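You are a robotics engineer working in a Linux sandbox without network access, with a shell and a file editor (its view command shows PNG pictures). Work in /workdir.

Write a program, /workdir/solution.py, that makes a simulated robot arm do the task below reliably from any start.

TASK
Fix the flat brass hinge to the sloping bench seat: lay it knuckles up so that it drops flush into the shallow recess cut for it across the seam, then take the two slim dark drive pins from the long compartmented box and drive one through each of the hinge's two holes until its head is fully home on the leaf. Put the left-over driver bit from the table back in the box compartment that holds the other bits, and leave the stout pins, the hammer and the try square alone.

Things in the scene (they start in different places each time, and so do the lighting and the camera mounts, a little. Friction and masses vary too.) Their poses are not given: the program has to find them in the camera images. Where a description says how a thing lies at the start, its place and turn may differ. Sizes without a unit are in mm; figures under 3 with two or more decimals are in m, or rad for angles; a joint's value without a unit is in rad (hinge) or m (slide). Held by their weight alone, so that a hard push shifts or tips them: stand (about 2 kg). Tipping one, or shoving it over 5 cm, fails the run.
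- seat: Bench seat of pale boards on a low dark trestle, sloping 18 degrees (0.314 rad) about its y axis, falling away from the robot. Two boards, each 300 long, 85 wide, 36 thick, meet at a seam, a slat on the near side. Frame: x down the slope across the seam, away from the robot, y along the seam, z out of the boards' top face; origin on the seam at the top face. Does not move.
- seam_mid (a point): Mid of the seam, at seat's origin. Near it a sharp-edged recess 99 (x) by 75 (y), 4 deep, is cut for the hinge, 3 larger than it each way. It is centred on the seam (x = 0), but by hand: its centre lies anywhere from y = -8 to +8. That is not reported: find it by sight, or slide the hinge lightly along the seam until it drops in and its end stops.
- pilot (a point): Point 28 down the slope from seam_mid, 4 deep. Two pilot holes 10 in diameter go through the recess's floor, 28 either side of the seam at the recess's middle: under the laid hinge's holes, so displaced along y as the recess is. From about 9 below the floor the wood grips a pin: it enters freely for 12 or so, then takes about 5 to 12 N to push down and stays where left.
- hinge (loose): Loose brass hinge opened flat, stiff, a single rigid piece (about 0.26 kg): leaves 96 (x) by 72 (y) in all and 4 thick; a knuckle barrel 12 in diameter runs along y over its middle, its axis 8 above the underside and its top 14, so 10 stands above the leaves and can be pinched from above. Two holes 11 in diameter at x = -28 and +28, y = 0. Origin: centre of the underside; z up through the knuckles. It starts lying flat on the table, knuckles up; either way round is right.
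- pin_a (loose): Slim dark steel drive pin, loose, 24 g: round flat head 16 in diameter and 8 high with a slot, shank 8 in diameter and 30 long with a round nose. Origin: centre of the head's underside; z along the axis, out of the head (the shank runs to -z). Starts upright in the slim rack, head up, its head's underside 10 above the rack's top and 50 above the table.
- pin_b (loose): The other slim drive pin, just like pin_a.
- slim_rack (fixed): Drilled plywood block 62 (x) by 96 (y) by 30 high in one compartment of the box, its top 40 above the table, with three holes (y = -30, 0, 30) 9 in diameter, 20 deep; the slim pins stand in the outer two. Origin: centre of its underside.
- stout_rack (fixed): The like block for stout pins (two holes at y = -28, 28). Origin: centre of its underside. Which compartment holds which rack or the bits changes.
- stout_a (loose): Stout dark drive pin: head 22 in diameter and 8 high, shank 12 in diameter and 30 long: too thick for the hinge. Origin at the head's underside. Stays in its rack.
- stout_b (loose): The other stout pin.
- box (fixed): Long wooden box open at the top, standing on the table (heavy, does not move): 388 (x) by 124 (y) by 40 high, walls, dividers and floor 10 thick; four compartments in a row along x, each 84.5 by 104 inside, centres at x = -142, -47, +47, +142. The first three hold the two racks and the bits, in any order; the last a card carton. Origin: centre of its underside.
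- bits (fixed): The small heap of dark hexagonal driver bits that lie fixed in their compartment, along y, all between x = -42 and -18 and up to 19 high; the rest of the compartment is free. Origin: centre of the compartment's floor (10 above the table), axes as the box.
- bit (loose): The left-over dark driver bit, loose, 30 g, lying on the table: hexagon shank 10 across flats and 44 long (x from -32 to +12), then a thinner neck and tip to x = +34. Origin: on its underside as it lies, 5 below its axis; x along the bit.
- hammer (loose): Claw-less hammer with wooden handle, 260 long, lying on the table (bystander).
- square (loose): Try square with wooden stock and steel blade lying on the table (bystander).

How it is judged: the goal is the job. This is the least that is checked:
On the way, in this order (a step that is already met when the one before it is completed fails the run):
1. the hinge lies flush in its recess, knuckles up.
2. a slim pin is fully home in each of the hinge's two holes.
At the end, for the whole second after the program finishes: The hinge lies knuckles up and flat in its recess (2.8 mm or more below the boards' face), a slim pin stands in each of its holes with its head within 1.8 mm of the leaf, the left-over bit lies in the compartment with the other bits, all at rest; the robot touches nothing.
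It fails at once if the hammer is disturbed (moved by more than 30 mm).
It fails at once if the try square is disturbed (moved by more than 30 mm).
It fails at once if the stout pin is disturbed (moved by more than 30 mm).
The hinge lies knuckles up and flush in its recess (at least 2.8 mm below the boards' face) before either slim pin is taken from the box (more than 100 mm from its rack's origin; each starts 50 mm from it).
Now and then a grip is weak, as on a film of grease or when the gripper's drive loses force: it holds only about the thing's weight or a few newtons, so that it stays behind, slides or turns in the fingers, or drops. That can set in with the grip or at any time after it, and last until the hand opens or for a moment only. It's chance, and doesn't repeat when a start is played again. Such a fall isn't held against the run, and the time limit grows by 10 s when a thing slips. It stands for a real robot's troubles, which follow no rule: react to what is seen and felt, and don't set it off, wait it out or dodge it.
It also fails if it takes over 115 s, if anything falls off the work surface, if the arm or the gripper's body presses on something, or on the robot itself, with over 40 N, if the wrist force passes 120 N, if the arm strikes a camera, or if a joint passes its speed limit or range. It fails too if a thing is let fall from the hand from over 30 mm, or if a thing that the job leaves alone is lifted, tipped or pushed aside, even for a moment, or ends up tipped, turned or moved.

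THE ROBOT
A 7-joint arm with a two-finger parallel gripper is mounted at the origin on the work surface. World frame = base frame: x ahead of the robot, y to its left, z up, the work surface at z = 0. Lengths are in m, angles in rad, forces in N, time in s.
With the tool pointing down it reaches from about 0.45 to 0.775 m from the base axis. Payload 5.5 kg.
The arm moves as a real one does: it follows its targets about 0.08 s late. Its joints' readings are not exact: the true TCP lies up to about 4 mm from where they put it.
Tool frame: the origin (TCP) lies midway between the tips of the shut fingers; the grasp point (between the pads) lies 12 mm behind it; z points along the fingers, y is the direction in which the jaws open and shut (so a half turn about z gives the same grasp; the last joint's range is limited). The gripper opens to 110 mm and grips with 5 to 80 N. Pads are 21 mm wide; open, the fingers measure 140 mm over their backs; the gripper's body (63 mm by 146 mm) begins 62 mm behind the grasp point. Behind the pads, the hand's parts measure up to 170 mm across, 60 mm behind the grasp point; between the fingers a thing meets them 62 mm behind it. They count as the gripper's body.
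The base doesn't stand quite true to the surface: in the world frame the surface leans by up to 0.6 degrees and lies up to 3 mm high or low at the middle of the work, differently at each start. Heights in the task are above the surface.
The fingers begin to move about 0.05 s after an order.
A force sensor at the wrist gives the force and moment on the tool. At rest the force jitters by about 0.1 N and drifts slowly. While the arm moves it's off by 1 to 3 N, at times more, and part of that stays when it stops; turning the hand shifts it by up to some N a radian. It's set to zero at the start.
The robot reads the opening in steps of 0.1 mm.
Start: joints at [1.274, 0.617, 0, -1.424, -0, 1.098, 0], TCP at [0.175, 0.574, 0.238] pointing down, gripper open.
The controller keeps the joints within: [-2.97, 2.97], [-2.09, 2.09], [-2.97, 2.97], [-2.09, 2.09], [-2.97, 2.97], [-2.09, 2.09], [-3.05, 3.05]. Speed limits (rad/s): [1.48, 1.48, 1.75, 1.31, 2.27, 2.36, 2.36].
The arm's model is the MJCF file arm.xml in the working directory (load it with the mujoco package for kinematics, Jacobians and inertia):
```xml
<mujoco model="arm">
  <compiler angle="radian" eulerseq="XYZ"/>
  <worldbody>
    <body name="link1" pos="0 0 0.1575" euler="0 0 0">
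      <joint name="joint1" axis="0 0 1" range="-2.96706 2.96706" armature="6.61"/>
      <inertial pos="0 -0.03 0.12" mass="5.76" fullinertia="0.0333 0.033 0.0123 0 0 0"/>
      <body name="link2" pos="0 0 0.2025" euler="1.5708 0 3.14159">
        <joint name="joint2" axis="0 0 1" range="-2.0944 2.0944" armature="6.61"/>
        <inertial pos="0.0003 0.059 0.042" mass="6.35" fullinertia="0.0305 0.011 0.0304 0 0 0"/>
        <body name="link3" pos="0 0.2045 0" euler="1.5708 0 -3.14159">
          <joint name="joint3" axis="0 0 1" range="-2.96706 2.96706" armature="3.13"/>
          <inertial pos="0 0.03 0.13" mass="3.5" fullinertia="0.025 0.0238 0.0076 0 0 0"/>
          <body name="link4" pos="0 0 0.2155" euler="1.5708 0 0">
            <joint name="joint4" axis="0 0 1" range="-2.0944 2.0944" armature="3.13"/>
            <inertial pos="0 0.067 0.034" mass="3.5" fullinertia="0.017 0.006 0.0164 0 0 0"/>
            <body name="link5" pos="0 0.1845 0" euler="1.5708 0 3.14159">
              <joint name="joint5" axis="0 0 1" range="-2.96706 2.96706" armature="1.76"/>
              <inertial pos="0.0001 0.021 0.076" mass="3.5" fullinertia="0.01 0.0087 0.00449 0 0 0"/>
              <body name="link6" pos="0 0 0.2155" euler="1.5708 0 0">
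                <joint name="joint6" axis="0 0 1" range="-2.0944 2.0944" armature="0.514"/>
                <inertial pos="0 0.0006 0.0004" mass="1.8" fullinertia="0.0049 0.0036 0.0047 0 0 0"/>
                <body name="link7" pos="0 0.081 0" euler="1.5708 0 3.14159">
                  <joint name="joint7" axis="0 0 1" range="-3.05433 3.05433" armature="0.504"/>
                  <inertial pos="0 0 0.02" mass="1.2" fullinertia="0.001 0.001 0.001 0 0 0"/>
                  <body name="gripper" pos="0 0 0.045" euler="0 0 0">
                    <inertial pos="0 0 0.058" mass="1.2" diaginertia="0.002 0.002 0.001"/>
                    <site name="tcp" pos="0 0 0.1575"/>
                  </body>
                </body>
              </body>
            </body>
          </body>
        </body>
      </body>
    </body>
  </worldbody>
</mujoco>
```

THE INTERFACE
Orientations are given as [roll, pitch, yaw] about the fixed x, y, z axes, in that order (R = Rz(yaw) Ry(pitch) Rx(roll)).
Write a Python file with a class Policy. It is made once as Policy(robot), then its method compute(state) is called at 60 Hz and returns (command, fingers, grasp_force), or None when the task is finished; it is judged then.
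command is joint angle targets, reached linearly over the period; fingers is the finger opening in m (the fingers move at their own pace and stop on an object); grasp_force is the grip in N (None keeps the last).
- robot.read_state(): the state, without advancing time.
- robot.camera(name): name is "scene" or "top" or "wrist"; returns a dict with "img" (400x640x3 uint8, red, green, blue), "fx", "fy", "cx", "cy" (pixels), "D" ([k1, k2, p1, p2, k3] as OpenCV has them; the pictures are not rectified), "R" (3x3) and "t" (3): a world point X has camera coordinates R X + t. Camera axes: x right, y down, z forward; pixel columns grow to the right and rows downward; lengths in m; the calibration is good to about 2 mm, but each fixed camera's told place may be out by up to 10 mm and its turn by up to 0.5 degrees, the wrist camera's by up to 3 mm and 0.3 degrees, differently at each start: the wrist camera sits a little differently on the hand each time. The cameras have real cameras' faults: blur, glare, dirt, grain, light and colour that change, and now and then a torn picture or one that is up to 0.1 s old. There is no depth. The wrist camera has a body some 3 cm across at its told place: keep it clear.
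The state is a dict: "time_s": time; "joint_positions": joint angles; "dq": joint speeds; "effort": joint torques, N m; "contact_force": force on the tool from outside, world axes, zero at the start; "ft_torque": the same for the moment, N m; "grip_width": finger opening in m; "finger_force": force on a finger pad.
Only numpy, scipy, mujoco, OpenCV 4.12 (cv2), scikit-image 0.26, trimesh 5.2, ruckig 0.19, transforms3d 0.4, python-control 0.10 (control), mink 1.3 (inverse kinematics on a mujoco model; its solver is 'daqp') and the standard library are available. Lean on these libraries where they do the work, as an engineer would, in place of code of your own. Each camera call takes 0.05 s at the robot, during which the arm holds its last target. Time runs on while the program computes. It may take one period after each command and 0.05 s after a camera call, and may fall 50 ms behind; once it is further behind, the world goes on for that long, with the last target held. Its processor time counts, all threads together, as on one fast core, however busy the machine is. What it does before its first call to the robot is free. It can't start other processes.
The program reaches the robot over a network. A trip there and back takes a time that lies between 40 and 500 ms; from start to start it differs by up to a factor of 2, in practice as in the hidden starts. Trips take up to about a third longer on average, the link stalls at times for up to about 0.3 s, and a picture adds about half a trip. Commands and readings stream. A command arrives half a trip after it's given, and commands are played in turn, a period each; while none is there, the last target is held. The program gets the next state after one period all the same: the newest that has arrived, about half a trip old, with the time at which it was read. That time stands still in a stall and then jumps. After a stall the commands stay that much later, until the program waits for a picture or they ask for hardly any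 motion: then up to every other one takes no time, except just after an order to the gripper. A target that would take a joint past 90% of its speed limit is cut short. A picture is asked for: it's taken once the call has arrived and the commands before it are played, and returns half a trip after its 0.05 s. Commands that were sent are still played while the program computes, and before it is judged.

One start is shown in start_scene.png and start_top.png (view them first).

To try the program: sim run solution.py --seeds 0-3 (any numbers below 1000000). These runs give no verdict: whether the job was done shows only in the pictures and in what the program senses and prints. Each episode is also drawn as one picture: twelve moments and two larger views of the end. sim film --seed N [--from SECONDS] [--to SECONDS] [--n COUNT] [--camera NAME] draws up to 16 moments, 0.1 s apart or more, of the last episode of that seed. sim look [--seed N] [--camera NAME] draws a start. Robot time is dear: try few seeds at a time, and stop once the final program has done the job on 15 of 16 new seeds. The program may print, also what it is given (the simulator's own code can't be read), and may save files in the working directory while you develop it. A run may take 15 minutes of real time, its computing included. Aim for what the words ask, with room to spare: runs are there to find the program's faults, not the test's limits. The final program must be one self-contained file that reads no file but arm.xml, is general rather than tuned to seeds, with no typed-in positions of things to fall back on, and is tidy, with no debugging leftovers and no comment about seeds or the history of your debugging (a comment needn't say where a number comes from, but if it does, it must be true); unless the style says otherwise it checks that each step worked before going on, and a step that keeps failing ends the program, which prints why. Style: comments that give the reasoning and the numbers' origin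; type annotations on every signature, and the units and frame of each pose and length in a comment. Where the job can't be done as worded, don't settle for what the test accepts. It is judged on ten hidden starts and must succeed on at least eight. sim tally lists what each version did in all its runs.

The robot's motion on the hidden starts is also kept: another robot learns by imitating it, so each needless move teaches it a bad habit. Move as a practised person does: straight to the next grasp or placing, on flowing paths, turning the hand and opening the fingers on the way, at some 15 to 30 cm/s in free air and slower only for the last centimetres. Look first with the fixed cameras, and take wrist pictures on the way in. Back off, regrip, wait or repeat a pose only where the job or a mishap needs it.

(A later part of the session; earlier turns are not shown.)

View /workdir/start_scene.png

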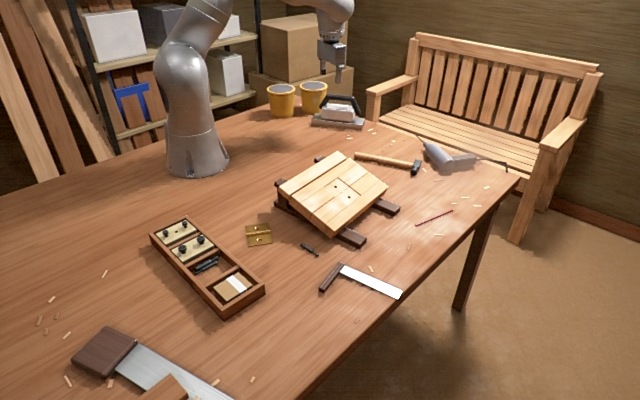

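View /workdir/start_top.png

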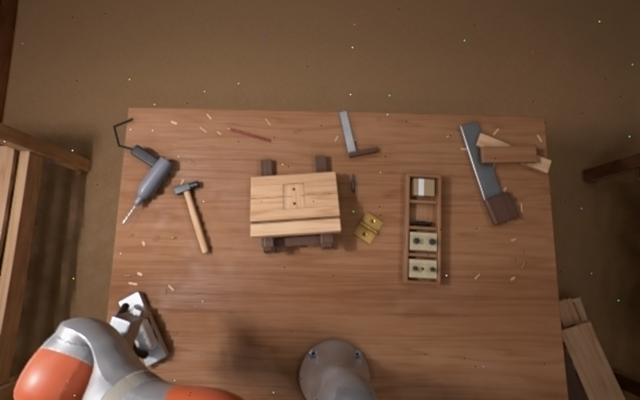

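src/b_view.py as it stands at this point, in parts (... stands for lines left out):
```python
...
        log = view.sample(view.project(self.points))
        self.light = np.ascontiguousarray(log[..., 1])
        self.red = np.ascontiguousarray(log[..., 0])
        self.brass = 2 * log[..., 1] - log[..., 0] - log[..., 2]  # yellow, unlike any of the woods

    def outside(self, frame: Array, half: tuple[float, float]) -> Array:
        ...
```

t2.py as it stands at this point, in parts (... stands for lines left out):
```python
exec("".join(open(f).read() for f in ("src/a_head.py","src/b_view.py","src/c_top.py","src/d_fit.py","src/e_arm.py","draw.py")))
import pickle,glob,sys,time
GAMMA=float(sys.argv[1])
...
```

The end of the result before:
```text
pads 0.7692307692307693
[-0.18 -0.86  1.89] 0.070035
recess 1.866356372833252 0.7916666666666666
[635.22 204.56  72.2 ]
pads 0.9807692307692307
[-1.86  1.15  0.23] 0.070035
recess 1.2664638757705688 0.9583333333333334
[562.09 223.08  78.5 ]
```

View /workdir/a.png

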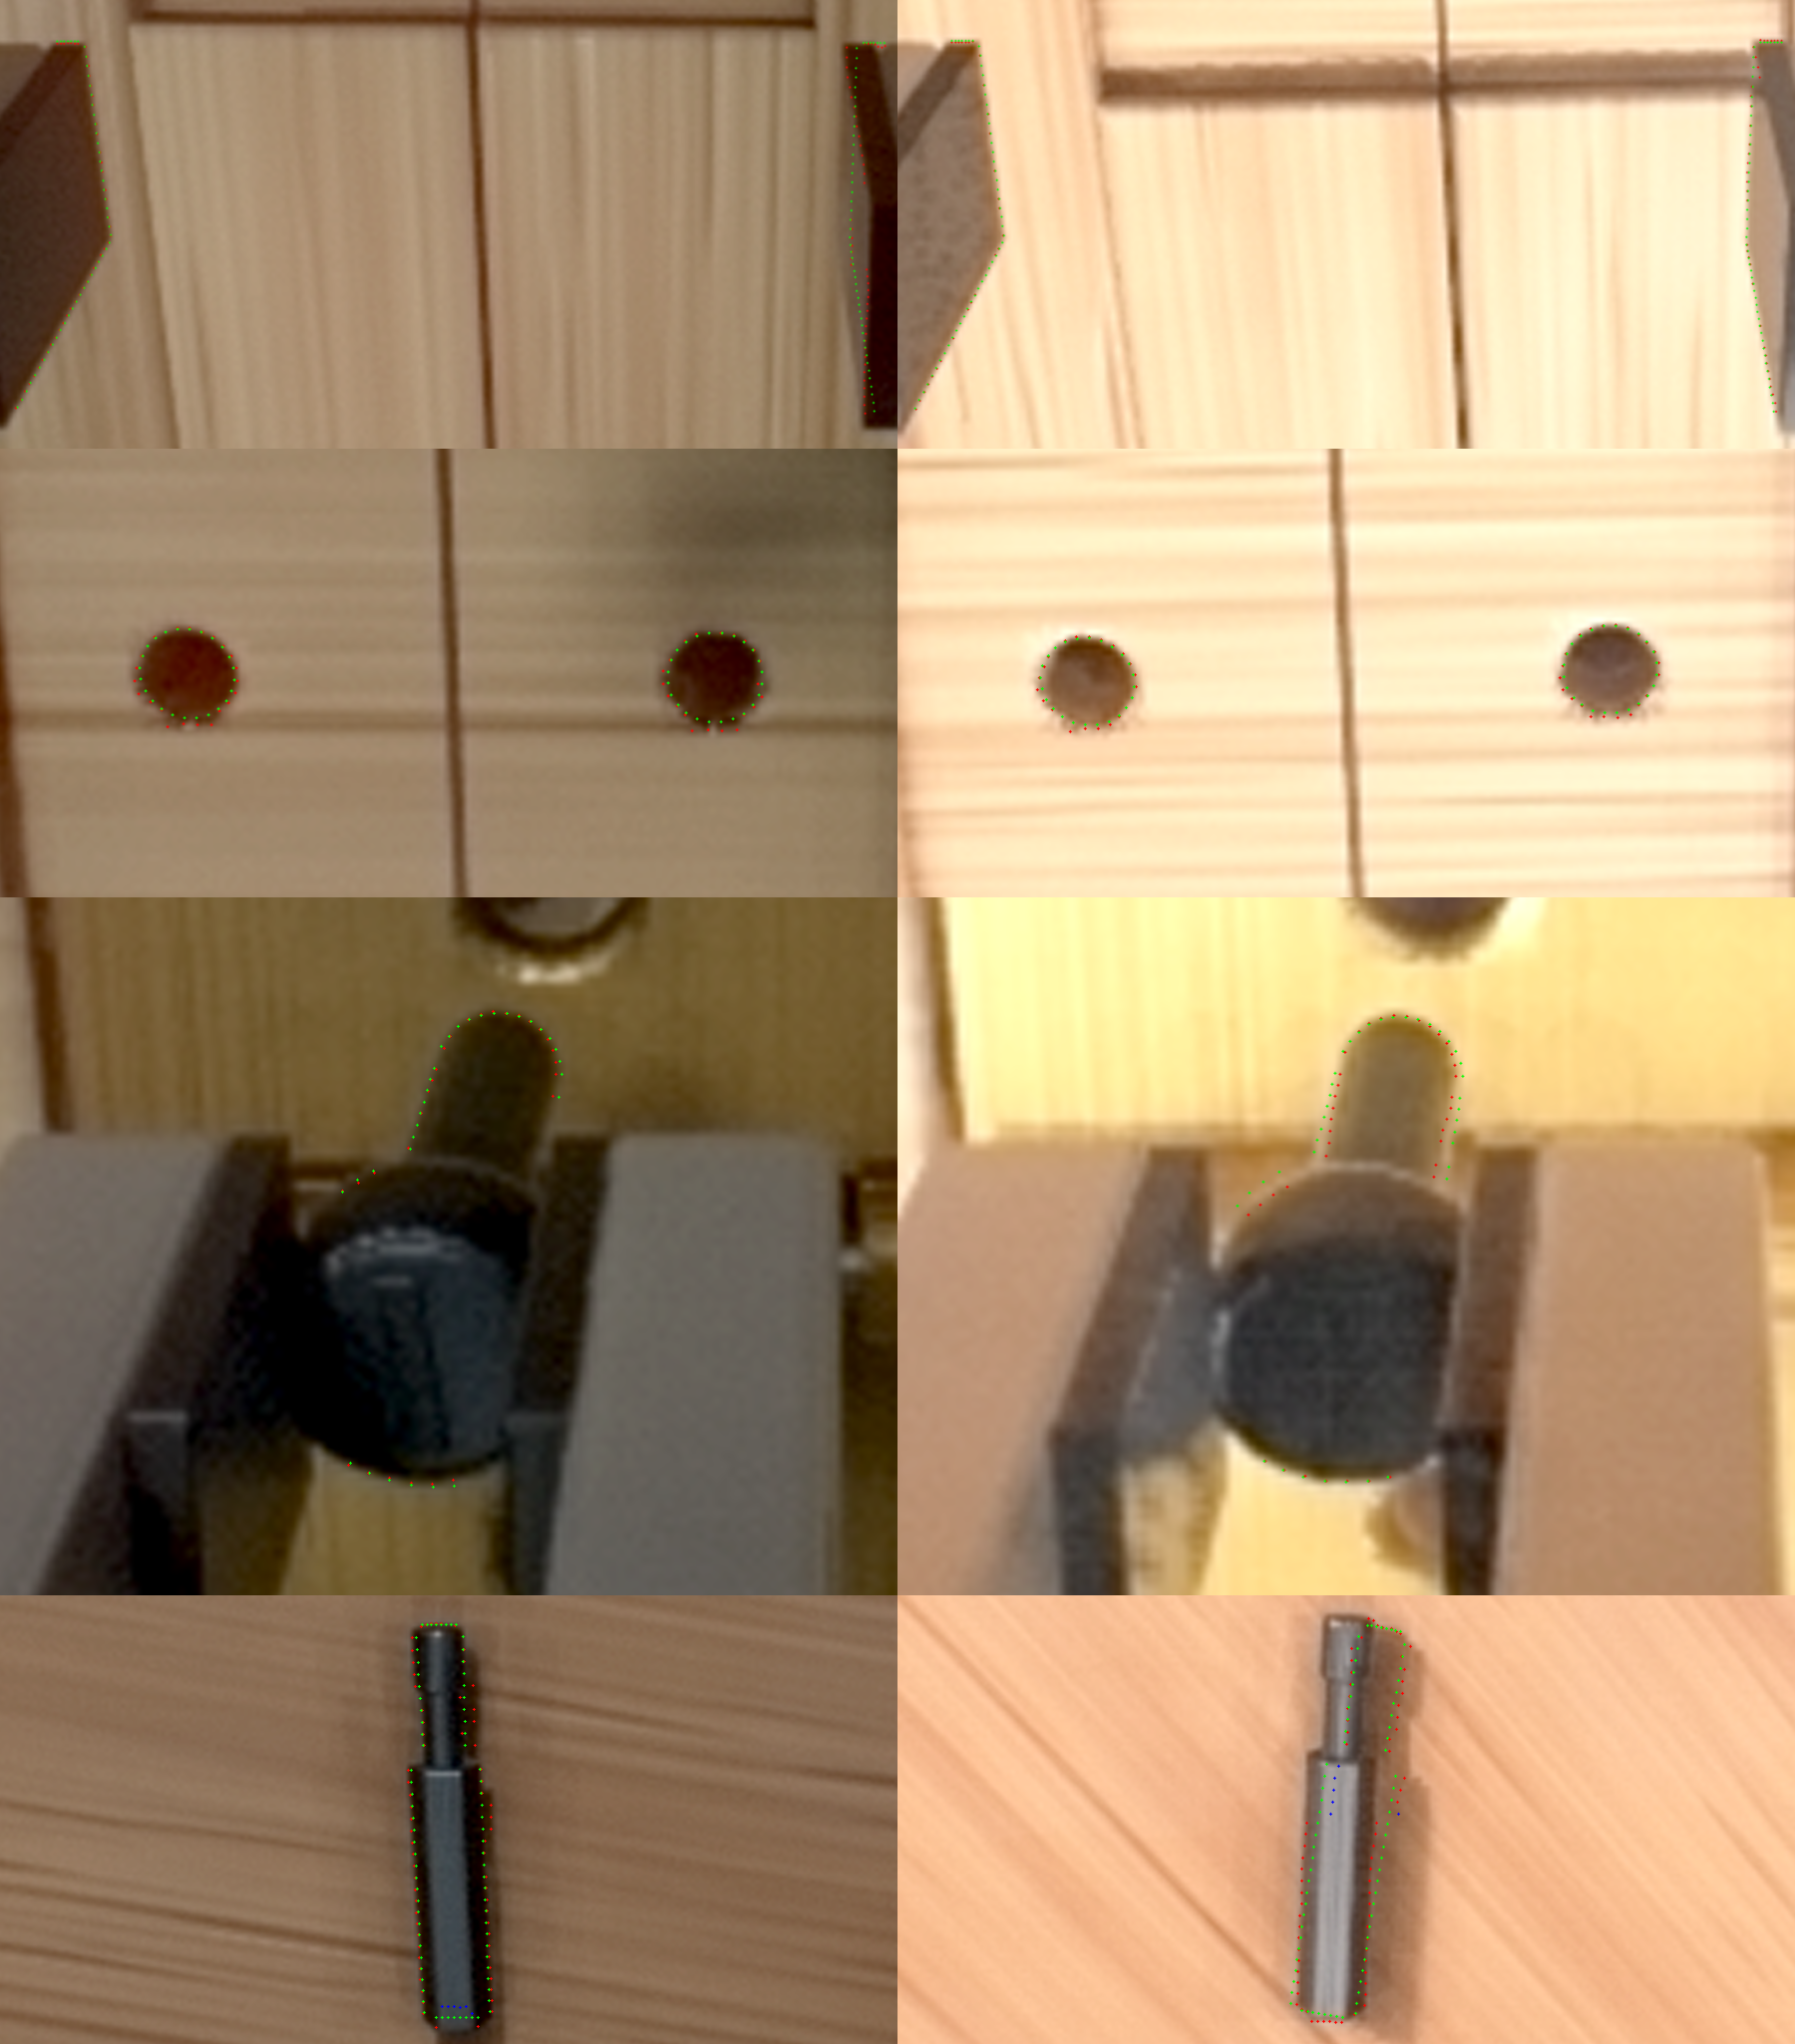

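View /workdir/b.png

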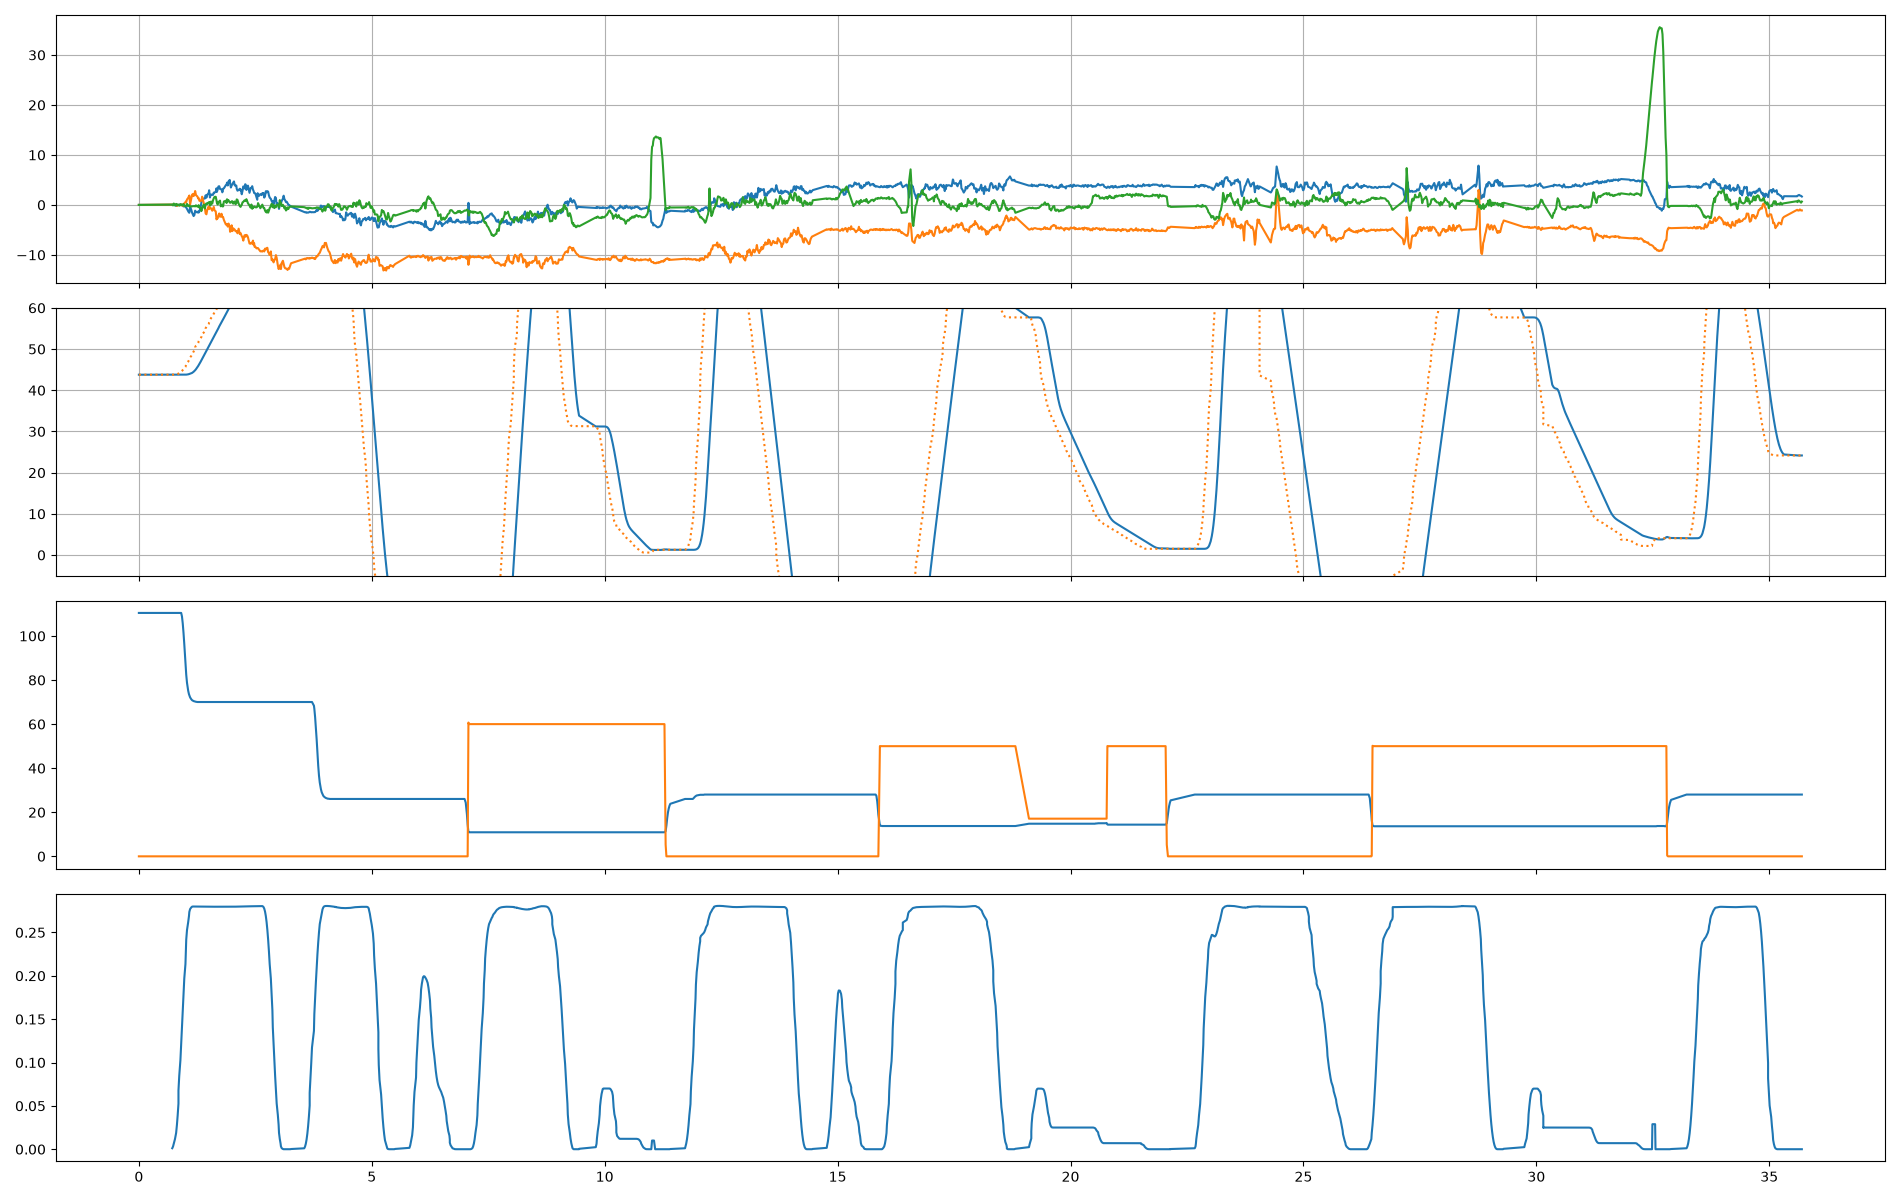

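```bash
cd /workdir; cat > src/d_fit.py <<'E'
# An outline is rows of: point (m), unit tangent (both in the thing's frame), and which side of the
# edge is the darker: +1 the left as the camera sees it (inside an anticlockwise loop), -1 the right,
# 0 either.

def edge(start: Any, end: Any, dark: int = 0, spacing: float = 2.0) -> Array:
    """Outline of a straight edge; ends and spacing in mm, in the thing's frame."""
    span = np.subtract(end, start, dtype=float)
    count = max(2, round(np.linalg.norm(span) / spacing))
    points = start + np.outer((np.arange(count) + 0.5) / count, span)
    return np.c_[points * MM, np.tile(span / np.linalg.norm(span), (count, 1)), np.full(count, dark)]


def arc(centre: Any, radius: float, dark: int = 0, middle: float = 0.0, half: float = np.pi,
        count: int = 24) -> Array:
    """Outline of an anticlockwise arc about z (mm, the thing's frame), `half` rad either side of `middle`."""
    angle = middle + half * ((2 * np.arange(count) + 1) / count - 1)
    c, s = np.cos(angle), np.sin(angle)
    return np.c_[(centre + radius * np.c_[c, s, 0 * c]) * MM, -s, c, 0 * c, np.full(count, dark)]


def rectangle(half_x: float, half_y: float, z: float, dark: int = 0) -> Array:
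    """Outline of a rectangle about the z axis (mm, the thing's frame)."""
    corners = [(half_x, -half_y, z), (half_x, half_y, z), (-half_x, half_y, z), (-half_x, -half_y, z)]
    return np.vstack([edge(corners[i - 1], corners[i], dark, 3.0) for i in range(4)])


def moved(frame: Array, outline: Array) -> Array:
    """An outline given in `frame` (m), expressed in that frame's parent."""
    return np.c_[apply(frame, outline[:, :3]), outline[:, 3:6] @ frame[:3, :3].T, outline[:, 6]]


def pad_outline(opening: float) -> Array:
    """The edges of the dark pads that the wrist camera sees against the scene (tool frame), for an
    opening (m) of over 50 mm. The pads are 21 mm wide, 3 thick and 24 long."""
    y = opening / 2 / MM
    parts = []
    for side in (1, -1):
        parts += [edge((-10.5, side * y, 0), (10.5, side * y, 0), -side, 1.0),
                  edge((10.5, side * y, 0), (10.5, side * y, -24), -side, 1.0),
                  edge((-10.5, side * (y + 2.6), 0), (-10.5, side * (y + 0.4), 0), -side, 0.3)]
    return np.vstack(parts)


def pin_outline(eye: Array, length: float = 30.0) -> Array:
    """A slim pin's silhouette in its own frame, seen from `eye` (m, same frame), with `length` (mm)
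    of its shank standing free."""
    sight = eye / np.linalg.norm(eye)
    toward, slant = float(np.arctan2(eye[1], eye[0])), sight[2] / np.hypot(sight[0], sight[1])
    across = np.array([-np.sin(toward), np.cos(toward), 0.0])
    # Of each of the head's rims, half is on the silhouette. The top one is chamfered by 0.7 mm.
    low, dark = (toward, 1) if slant > 0 else (toward + np.pi, -1)
    parts = [arc((0, 0, 7.3), 7.9, dark, low + np.pi, 1.45, 20)]
    parts += [arc((0, 0, 0.2), 7.9, dark, low + side * 1.05, 0.4, 5) for side in (1, -1)]
    sides = [(8, 7.3, 0.0)]  # radius, from z, to z (mm)
    start = max(7 * slant, 0) + 1  # the head hides the first of the shank
    if start < min(length, 26) - 3:
        sides.append((4, -start, -min(length, 26)))
    for radius, top, bottom in sides:
        parts += [edge((0, 0, top) - radius * across, (0, 0, bottom) - radius * across, 1, 1.5),
                  edge((0, 0, bottom) + radius * across, (0, 0, top) + radius * across, 1, 1.5)]
    if length > 26 and start < 26:  # the nose: half of a ball's outline, square to the line of sight
        ball = pose((0, 0, -26 * MM))
        sight = (eye - ball[:3, 3]) / np.linalg.norm(eye - ball[:3, 3])
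        ball[:3, :3] = np.c_[np.cross(across, sight), across, sight]
        parts.append(moved(ball, arc((0, 0, 0), 4, 1, 0.0, 1.4, 14)))
    return np.vstack(parts)


PILOTS = np.vstack([arc((x, 0, -4), 5, 1) for x in (-28, 28)])  # origin: the recess's centre, on the face
# In the pictures the hinge's holes are countersunk to a radius of 6.4 mm.
HINGE = np.vstack([rectangle(48, 36, 4)] + [arc((x, 0, 4), 6.4, 1) for x in (-28, 28)])
RACK = np.vstack([rectangle(31, 48, 0, -1), arc((0, 0, 0), 4.5, 1)])  # origin: centre of its top
RACK_PINS = [pose((0, y * MM, 10 * MM)) for y in (30, -30)]  # the slim pins' poses in that frame
BIT = np.vstack([edge((-32, -5.5, 5), (12, -5.5, 5), 1), edge((12, 5.5, 5), (-32, 5.5, 5), 1),
                 edge((14, -3, 5), (33, -3.6, 5), 1), edge((33, 3.6, 5), (14, 3, 5), 1),
                 edge((-32.5, 4, 5), (-32.5, -4, 5), 1, 1.0), edge((34, -3, 5), (34, 3, 5), 1, 0.8)])
# A fallen pin rests on its head's rim and its nose, 0.15 rad from flat: its pose in a frame on the
# surface under its middle, with x towards the head.
LYING_PIN = pose((11 * MM, 0, 7.9 * MM), pitch=np.pi / 2 - 0.15)

Fit = tuple[Array, float]  # a world pose (m), and the share of the outline that lies on an edge there


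class WristView(View):
    """A picture from the wrist camera, which knows where the hand hides the scene."""

    def __init__(self, shot: dict, tcp: Array, opening: float, mount_error: Array) -> None:
        """`tcp`: world pose when it was taken; `opening` (m); `mount_error`: the camera's true less
        its told place (m, tool frame)."""
        super().__init__(shot)
        self.tcp, self.opening = tcp, opening
        self.frame = shifted(self.frame, tcp[:3, :3] @ mount_error)
        self.tone = shot["img"].astype(np.float32) / 255
        self.clear = np.ones(shot["img"].shape[:2], np.uint8)
        fingers = [((-11, 11), side * (opening / 2 / MM + np.array([-0.7, 16])), (-70, 0.7)) for side in (1, -1)]
        for box in fingers + [((-33, 0), (-75, 75), (-74, -73))]:  # x, y, z ranges (mm, tool frame)
            corners = self.project(apply(tcp, np.stack(np.meshgrid(*box), -1).reshape(-1, 3) * MM))
            cv2.fillConvexPoly(self.clear, cv2.convexHull(corners.round().astype(np.int32)), 0)

    def eye(self, frame: Array) -> Array:
        """The camera's place (m) in `frame` (world pose)."""
        return apply(inverse(frame), self.frame[:3, 3])

    def shows(self, pixels: Array, masked: bool = True) -> Array:
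        """Which pixels lie within the picture and, if `masked`, not behind the hand."""
        size = np.array(self.clear.shape[::-1])
        cells = np.clip(pixels.round().astype(int), 0, size - 1)
        inside = ((pixels > 3) & (pixels < size - 4)).all(-1)
        return inside & (self.clear[cells[..., 1], cells[..., 0]] > 0) if masked else inside

    def fit(self, outline: Array, guess: Array, spread: Sequence[float], reach: float = 7.0,
            masked: bool = True) -> Fit:
        """Lays `outline` on the picture's edges, which are sought `reach` pixels either side.

        `guess` is a world pose, trusted to `spread`: x, y, z (mm) and turns about them (degrees), in
        its own frame. Shadows and grain give rival edges, so many starts are refined and the one that
        explains most wins. Bright parts bleed into dark ones, which would pass for being nearer, so
        the width of that bleed is a seventh unknown."""
        scale = np.r_[np.multiply(spread[:3], MM), np.radians(spread[3:])]
        random = np.random.default_rng(0)

        def placed(x: Array) -> Array:
            """The guess changed by `x` (in units of `spread`), as a world pose."""
            return guess @ pose(x[:3] * scale[:3], *(x[3:6] * scale[3:])[::-1])

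        x = np.zeros(7)
        for radius, starts in ((reach, 48), (3.0, 8), (2.0, 1)):
            pixels = self.project(apply(placed(x), outline[:, :3]))
            seen = self.shows(pixels, masked)
            if seen.mean() < 0.3:
                return guess, 0.0
            part, pixels = outline[seen], pixels[seen]
            along = self.project(apply(placed(x), part[:, :3] + part[:, 3:6] * 1e-4)) - pixels
            along /= np.linalg.norm(along, axis=1, keepdims=True) + 1e-12
            normal = along[:, ::-1] * (-1, 1)
            steps, offsets, weights, rising = self.edges(pixels, along, normal, part[:, 6], radius)
            # How far each point moves along its normal (pixels) for a unit of each unknown.
            slope = np.stack([((self.project(apply(placed(x + d), part[:, :3])) - pixels) * normal).sum(1) / 0.01
                              for d in 0.01 * np.eye(7)[:6]] + [-0.4 * rising], 1)
            scatter = np.linalg.inv(slope.T @ slope / len(part) / (0.3 * radius) ** 2 + np.eye(7))
            change = random.multivariate_normal(np.zeros(7), scatter, starts) * np.r_[np.ones(6), 0]
            change[0] = 0
            rows = np.arange(len(part))
            for tolerance in (2.5, 1.5, 1.0, 0.7, 0.7) if starts > 1 else (0.7, 0.6, 0.6):
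                at = change @ slope.T + x[6] * slope[:, 6]
                cell = np.clip(np.round((at - steps[0]) / (steps[1] - steps[0])).astype(int), 0, len(steps) - 1)
                miss, weight = offsets[rows, cell] - at, weights[rows, cell]
                pull = slope.T * (weight / (1 + (miss / tolerance) ** 2) ** 2)[:, None]  # sheds wrong edges
                step = np.linalg.solve(pull @ slope + np.eye(7), pull @ miss[..., None] - (x + change)[..., None])
                change += step[..., 0]
                miss -= step[..., 0] @ slope.T
            best = np.argmax((weight * np.exp(-(miss / 0.8) ** 2)).sum(1) - 0.5 * ((x + change) ** 2).sum(1))
            x = x + change[best]
        self.dbg = getattr(self, "dbg", []) + [(self.project(apply(placed(x), part[:, :3])), pixels + normal * offsets[rows, cell[0]][:, None], miss[0], weight[0])]; self.bleed = 0.4 * x[6] #DBG
        return placed(x), float(np.mean((np.abs(miss[0]) < 0.9) & (weight[0] > 0.25)))

    def edges(self, pixels: Array, along: Array, normal: Array, dark: Array,
              radius: float) -> tuple[Array, Array, Array, Array]:
        """Scans `radius` pixels either way along each pixel's `normal`. Returns the offsets scanned;
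        for each of them the nearest edge's offset and weight (0 to 1); and whether it gets brighter
        (+1) or darker (-1) along the normal."""
        steps = np.arange(-radius - 1, radius + 1.01, 0.25)
        rays = pixels[:, None] + normal[:, None] * steps[:, None]
        profile = np.mean([cv2.remap(self.tone, (rays + k * along[:, None]).astype(np.float32), None,
                                     cv2.INTER_LINEAR) for k in (-1, 0, 1)], 0)
        slope = gaussian_filter1d(profile, 2.5, axis=1, order=1, mode="nearest") * 4  # per pixel
        slope /= profile.mean((1, 2), keepdims=True) + 0.03
        strength = np.where(dark[:, None] == 0, np.sqrt((slope ** 2).mean(2)), dark[:, None] * slope.mean(2))
        before, middle, after = strength[:, :-2], strength[:, 1:-1], strength[:, 2:]
        peak = (middle >= before) & (middle > after) & (middle > np.maximum(0.025, 0.2 * middle.max(1, keepdims=True)))
        steps = steps[1:-1]
        exact = steps + 0.25 * np.clip(0.5 * (before - after) / np.minimum(before - 2 * middle + after, -1e-9), -1, 1)
        index = np.arange(len(steps))
        left = np.maximum.accumulate(np.where(peak, index, -999), 1)
        right = np.minimum.accumulate(np.where(peak, index, 999)[:, ::-1], 1)[:, ::-1]
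        nearest = np.clip(np.where(index - left < right - index, left, right), 0, index[-1])
        weight = peak * middle ** 2 / (middle ** 2 + 0.08 ** 2)  # the wood's grain stays under 0.08
        rising = np.where(dark == 0, np.sign(slope.mean((1, 2))), dark)
        return steps, np.take_along_axis(exact, nearest, 1), np.take_along_axis(weight, nearest, 1), rising


def accepted(fits: Sequence[Fit], least: float) -> Optional[Array]:
    """World pose of the best of the fits, if at least the share `least` of its outline found an edge."""
    found, support = max(fits, key=lambda fit: fit[1])
    print("     fit", __import__("sys")._getframe(1).f_code.co_name, [round(f[1], 2) for f in fits]) #DBG
    return found if support >= least else None


class CloseUp:
    """Finds things in wrist pictures to a fraction of a millimetre, given roughly where they are.
    Guesses and results are world poses (m); None means that the thing was not seen clearly."""

    NEAR = ((0.096, 0.096), 1.5 * MM)  # half extent and cell size (m) of the plan round a guess
    WIDE = ((0.32, 0.32), 2.5 * MM)  # the same for finding what has fallen

    def __init__(self) -> None:
        few, half, whole = np.arange(-8, 9, 2), np.arange(-90, 90, 5), np.arange(-180, 180, 10)
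        # For each thing: the channel of the plan, the height of what is seen (m), the tests, the turns.
        shapes = {
            "pilots": ("light", -4 * MM, [[(x, 0, 18, 18, 1), (x, 0, 11, 11, 0), (x, 0, 7, 7, -1)]
                                          for x in (-28, 28)], few),
            "rack": ("light", 0.0, [[(0, 0, 74, 104, -1), (0, 0, 62, 96, 1), (0, 0, 46, 84, 0.2)]], few),
            "hinge": ("brass", 4 * MM, [[(0, 0, 108, 84, -1), (0, 0, 96, 72, 1), (0, 0, 80, 56, 0.2)]], half),
            "bit": ("wood", 5 * MM, [[(0, 0, 60, 7, -1), (0, y, 60, 6, 1), (38, 0, 6, 20, 1), (-38, 0, 6, 20, 1)]
                                     for y in (-11, 11)], half),
            "pin": ("wood", 6 * MM, [[(15, 0, 7, 14, -1), (-3, 0, 28, 6, -0.6), (-5, y, 26, 5, 1), (24, 0, 5, 18, 2),
                                      (-24, 0, 5, 10, 2)] for y in (-9, 9)], whole),
        }
        self.patterns = {}
        for name, (channel, height, tests, turns) in shapes.items():
            for area in (self.NEAR, self.WIDE):
                shape = (round(2 * area[0][0] / area[1]),) * 2
                self.patterns[name, area] = (channel, height, Pattern(tests, turns, shape, area[1]))

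    def rough(self, view: WristView, name: str, plane: Array, area: tuple, allowed: Callable[[Plan], Array],
              count: int = 1) -> list[Array]:
        """World poses of the `count` best matches of a thing lying on the x-y plane of `plane`."""
        channel, height, pattern = self.patterns[name, area]
        plan = Plan(view, plane @ pose((0, 0, height)), *area)
        score, turn = pattern.match(getattr(plan, channel))
        cells, found = allowed(plan) & view.shows(view.project(plan.points)), []
        for _ in range(count):
            place, _ = plan.best(score, turn, cells)
            found.append(place @ pose((0, 0, -height)))
            cells &= plan.outside(place, (0.015, 0.015))
        return found

    def near(self, view: WristView, name: str, guess: Array, within: float = 0.045, count: int = 1) -> list[Array]:
        """World poses of the best matches of a thing within `within` (m) of `guess`, on its x-y plane."""
        return self.rough(view, name, guess, self.NEAR, lambda plan: ~plan.outside(guess, (within, within)), count)

    @staticmethod
    def refine(view: WristView, name: str, rough: Array, tilt: float = 0.0) -> Fit:
        """A loose thing's outline fitted from a rough pose on a surface; it may lean by `tilt` degrees."""
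        if name == "hinge":
            return view.fit(HINGE, rough, (8, 8, 8, tilt, tilt, 5))
        if name == "bit":
            fits = [view.fit(BIT, rough @ pose(yaw=turn), (5, 5, 1.0, 0, tilt, 6)) for turn in (0, np.pi)]
            return max(fits, key=lambda fit: fit[1])
        pin = rough @ LYING_PIN
        pin, support = view.fit(pin_outline(view.eye(pin)), pin, (0.7, 5, 5, 8, tilt, 0))
        return pin @ inverse(LYING_PIN), support

    def loose(self, view: WristView, name: str, guess: Array, tilt: float = 0.0) -> Optional[Array]:
        """The hinge, the bit or a fallen pin (then the frame under it), lying near `guess`."""
        starts = self.near(view, name, guess, count=1 if name == "hinge" else 2)
        return accepted([self.refine(view, name, start, tilt) for start in starts], 0.6)

    @staticmethod
    def pads(view: WristView) -> Fit:
        """Where the finger pads appear to be, which shows how the camera sits on the hand."""
        return view.fit(pad_outline(view.opening), view.tcp, (2, 2, 2, 0, 0, 0), 11.0, masked=False)

    def recess(self, view: WristView, guess: Array) -> Optional[Array]:
        """The recess (seat axes, origin at its centre on the boards' face), by its pilot holes."""
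        return accepted([view.fit(PILOTS, self.near(view, "pilots", guess)[0], (8, 8, 8, 0, 0, 4), 5.0)], 0.7)

    @staticmethod
    def hinge_at_hand(view: WristView, guess: Array) -> Optional[Array]:
        """The hinge between the fingers; in a weak grip it may have slid or swung."""
        return (accepted([view.fit(HINGE, guess, (1.5, 2, 1.5, 2, 2, 1.5), 9.0)], 0.6) if True else None)

    def full_rack(self, view: WristView, guess: Array) -> Optional[Array]:
        """The top of the rack, if two slim pins stand in it. Their spacing helps to give its distance."""
        rough = self.near(view, "rack", guess)[0]
        heads = [moved(pin, pin_outline(view.eye(rough @ pin), 0)) for pin in RACK_PINS]
        rack = accepted([view.fit(np.vstack([RACK, *heads]), rough, (6, 6, 5, 0, 0, 3), 9.0)], 0.55)
        if rack is None or any(self.standing_pin(view, rack @ pin) is None for pin in RACK_PINS):
            return None
        return rack

    @staticmethod
    def standing_pin(view: WristView, guess: Array) -> Optional[Array]:
        """A slim pin standing within 2 mm or so of `guess`, by its head; a stout one does not fit."""
        return accepted([view.fit(pin_outline(view.eye(guess), 0), guess, (1.2, 1.2, 0, 0, 0, 0), 4.0)], 0.65)

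    @staticmethod
    def pin_in_hole(view: WristView, home: Array) -> Optional[Array]:
        """A pin standing at any depth in the hole where it will have the pose `home`."""
        fits = []
        for proud in (0, 5, 10, 15, 20):  # mm
            guess = home @ pose((0, 0, proud * MM))
            play = 0.5 + proud / 10  # mm: the less deep it stands, the more it may lean
            fits.append(view.fit(pin_outline(view.eye(guess), proud), guess, (play, play, 3, 2, 2, 0)))
        return accepted(fits, 0.6)

    @staticmethod
    def held_pin(view: WristView, guess: Array) -> Optional[Array]:
        """The pin in the fingers. They centre it in y; a weak grip lets it slide down, or swing."""
        def fit(swing: float, spread: tuple) -> Fit:
            """From the guess swung by `swing` (rad) about the middle of the head."""
            start = guess @ pose((0, 0, 4 * MM), pitch=swing) @ pose((0, 0, -4 * MM))
            return view.fit(pin_outline(view.eye(start)), start, spread, 9.0)

        pin = accepted([fit(0.0, (0.6, 0.15, 1.5, 0.4, 2, 0))], 0.65)
        if pin is None:
            pin = accepted([fit(swing, (2, 0.3, 2, 0.5, 6, 0)) for swing in np.radians(np.arange(-40, 41, 10))], 0.6)
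        return pin


E
python - <<'E'
def sub(f,a,b):
    s=open(f).read(); assert a in s,(f,a); open(f,'w').write(s.replace(a,b))
sub('/workdir/src/b_view.py',"        self.brass =","        self.wood = 2 * log[..., 0] - log[..., 2]  # low for dark steel, less so for wood in shadow\n        self.brass =")
E
cat > t2.py <<'E'
exec("".join(open(f).read() for f in ("src/a_head.py","src/b_view.py","src/c_top.py","src/d_fit.py","src/e_arm.py","draw.py")))
import pickle,glob,sys,time
np.set_printoptions(precision=2,suppress=True)
def vec(T): return np.r_[T[:3,3]*1000,np.degrees(Rotation.from_matrix(T[:3,:3]).as_euler('xyz'))].round(2)
D=[pickle.load(open(f,'rb')) for f in sorted(glob.glob('data/w_*'))]
A=Arm();t=time.time();C=CloseUp();print(time.time()-t);rows=[]
def mount(v):
    p,s=C.pads(v);e=-apply(inverse(v.tcp),p[:3,3]);print('MOUNT',e*1000,s,round(v.bleed,2));return e
for d in D:
    mk=lambda k,e:WristView(d[k]['shot'],A.forward(d[k]['q']),d[k]['st']['grip_width'],e)
    e=mount(mk('seat',np.zeros(3)))
    for k,fn in (('seat',C.recess),('hinge',lambda v,g:C.loose(v,'hinge',g)),('rack',C.full_rack),('bit',lambda v,g:C.loose(v,'bit',g))):
        t=time.time();v=mk(k,e);g=d[k]['guess'];g=shifted(g,(0,0,-.005)) if k in('hinge','bit') else g;T=fn(v,g)
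        if T is not None: print('   ',k,vec(T),round(time.time()-t,3),'bleed',round(v.bleed,2))
H=pose((0,0,2.7*MM),np.pi)@DOWN;HH=pose((0,0,5.3*MM),np.pi/2)@DOWN
for f in sorted(glob.glob('data/r_*'))[:2]:
    d=pickle.load(open(f,'rb'));mk=lambda i,e:WristView(d['views'][i]['shot'],d['views'][i]['tcp'],d['views'][i]['opening'],e)
    e=mount(mk(0,np.zeros(3)));R=C.recess(mk(0,e),d['recess']);print(vec(R));r=[]
    v=mk(1,e);T=C.loose(v,'hinge',pose((*v.tcp[:2,3],0)));print('hinge',vec(T),v.bleed)
    v=mk(2,e);T=C.hinge_at_hand(v,v.tcp@inverse(HH));print('held',vec(HH@inverse(v.tcp)@T),v.bleed);r.append(draw(v))
    v=mk(3,e);T=C.hinge_at_hand(v,R@pose((0,0,-.004)));print('laid',vec(inverse(R)@T),v.bleed);r.append(draw(v))
    v=mk(4,e);T=C.full_rack(v,pose((v.tcp[0,3],v.tcp[1,3]-.03,.04)));print('rack',vec(T),v.bleed);r.append(draw(v))
    for i in (5,7):
        v=mk(i,e);T=C.held_pin(v,v.tcp@inverse(H));print('pin',vec(H@inverse(v.tcp)@T),v.bleed)
        T,s=v.fit(HINGE,R@pose((0,0,-.004)),(1.5,1.5,.7,0,0,1),5);print(' hinge',vec(inverse(R)@T),s)
    for i,x in ((6,.028),(8,-.028)):
        v=mk(i,e);T=C.pin_in_hole(v,R@pose((x,0,0)));print('inhole',None if T is None else vec(inverse(R)@T))
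    v=mk(9,e);T=C.loose(v,'bit',pose((*v.tcp[:2,3],0)));r.append(draw(v))
    rows.append(np.hstack(r))
cv2.imwrite('a.png',np.vstack(rows)[...,::-1])
E
python t2.py
```

View /workdir/a.png

```text
1.1158123016357422
MOUNT [-0.17  1.71  0.52] 1.0 0.09
     fit recess [1.0]
    seat [556.95 198.01  77.02   0.02  17.99  -9.93] 0.023 bleed -0.27
     fit loose [0.89]
    hinge [451.38 -80.5   -1.95   0.     0.    16.98] 0.076 bleed 0.03
     fit full_rack [0.95]
     fit standing_pin [1.0]
     fit standing_pin [1.0]
    rack [ 571.04 -354.58   36.36    0.      0.      3.34] 0.062 bleed 0.18
     fit loose [0.86, 0.6]
    bit [650.45 -96.9    0.07   0.     0.    46.36] 0.087 bleed -0.24
MOUNT [-2.58  1.   -1.64] 0.9711538461538461 0.12
     fit recess [1.0]
    seat [537.61 144.76  73.88  -0.04  17.99  -8.14] 0.03 bleed -0.2
     fit loose [0.92]
    hinge [459.37 -47.7   -5.72   0.     0.   -10.95] 0.039 bleed -0.01
     fit full_rack [0.96]
     fit standing_pin [1.0]
     fit standing_pin [1.0]
    rack [ 435.47 -294.89   35.83    0.      0.      0.73] 0.057 bleed 0.15
     fit loose [1.0, 0.65]
    bit [ 580.32 -112.2     0.15    0.      0.      4.91] 0.074 bleed -0.04
MOUNT [ 1.03 -0.04  1.33] 1.0 -0.01
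     fit recess [0.67]
     fit loose [0.93]
    hinge [545.8  -62.15  -0.82   0.     0.     6.98] 0.039 bleed 0.01
     fit full_rack [0.95]
     fit standing_pin [1.0]
     fit standing_pin [1.0]
    rack [ 578.34 -365.99   40.02    0.      0.      2.32] 0.055 bleed 0.21
     fit loose [0.93, 0.8]
    bit [701.73 -38.36   0.04   0.     0.    45.7 ] 0.079 bleed -0.33
MOUNT [-1.72 -1.69 -1.48] 1.0 -0.13
     fit recess [0.69]
     fit loose [0.88]
    hinge [523.45 -61.77  -2.83   0.     0.     5.24] 0.035 bleed 0.24
     fit full_rack [0.95]
     fit standing_pin [0.97]
     fit standing_pin [1.0]
    rack [ 431.79 -346.66   37.82    0.      0.      3.39] 0.056 bleed 0.2
     fit loose [1.0, 0.64]
    bit [ 688.87 -105.18    0.24    0.      0.    -30.86] 0.075 bleed -0.02
MOUNT [-1.58 -1.82 -0.55] 0.9711538461538461 -0.06
     fit recess [0.85]
[634.89 203.46  74.43  -0.15  17.99  -4.49]
     fit loose [0.86]
hinge [ 532.33 -107.88   -1.52    0.      0.      0.84] -0.12474347744894217
     fit hinge_at_hand [0.84]
held [-0.08 -2.18  1.39  0.91  0.94  0.31] 0.013021350354325873
     fit hinge_at_hand [0.93]
laid [-2.22 -1.22 -4.24 -0.02  0.39  0.12] -0.024783913131059657
     fit full_rack [0.97]
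     fit standing_pin [1.0]
     fit standing_pin [1.0]
rack [ 547.86 -266.08   38.08    0.      0.     -3.13] 0.156263119748129
     fit held_pin [1.0]
pin [-0.41 -0.12 -0.3  -0.34  0.5   0.  ] 0.18393610133802665
 hinge [ 1.92 -0.76 -3.48 -0.    0.    0.2 ] 0.8681318681318682
     fit held_pin [0.36]
     fit held_pin [0.26, 0.34, 0.36, 0.66, 0.51, 0.77, 0.0, 0.77, 0.94]
pin [-1.22 -0.04 -0.36  0.01 40.15  0.  ] 0.05295131285669083
 hinge [ 1.88  1.09 -4.34 -0.    0.    0.06] 0.7034482758620689
     fit pin_in_hole [0.82, 0.3, 0.25, 0.18, 0.2]
inhole [28.26  0.7  -2.01 -0.29  0.23 -0.  ]
     fit pin_in_hole [0.88, 0.85, 0.3, 0.3, 0.23]
inhole [-27.71   0.74  -1.46  -0.24   0.29  -0.  ]
     fit loose [0.88, 0.69]
MOUNT [-1.79  1.17  0.34] 0.9807692307692307 -0.06
     fit recess [0.98]
[562.04 223.29  78.25   0.44  17.99   7.43]
     fit loose [0.91]
hinge [ 506.5  -137.     -1.72    0.      0.    -18.63] 0.2407360804287286
     fit hinge_at_hand [0.76]
held [ 0.16 -0.98 -0.12  0.71  0.44  0.15] 0.00867234812605319
     fit hinge_at_hand [0.89]
laid [ 1.13 -1.59 -3.13  0.55 -0.26 -0.01] -0.051908876209428904
     fit full_rack [0.93]
     fit standing_pin [0.88]
     fit standing_pin [0.97]
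rack [ 374.95 -298.33   38.72    0.      0.      3.34] 0.20824018358205176
     fit held_pin [0.8]
pin [ 0.03  0.04 -0.38  0.18  0.74  0.  ] 0.5645873589923366
 hinge [ 1.88  0.12 -4.05  0.    0.   -0.16] 0.85
     fit held_pin [0.83]
pin [-0.29 -0.1  -0.63 -0.24  1.17  0.  ] 0.3090398292966266
 hinge [ 2.08 -0.01 -3.54  0.    0.   -0.12] 0.81875
     fit pin_in_hole [0.55, 0.55, 0.3, 0.23, 0.22]
inhole None
     fit pin_in_hole [0.5, 0.5, 0.38, 0.34, 0.23]
inhole None
     fit loose [0.94, 0.49]
```

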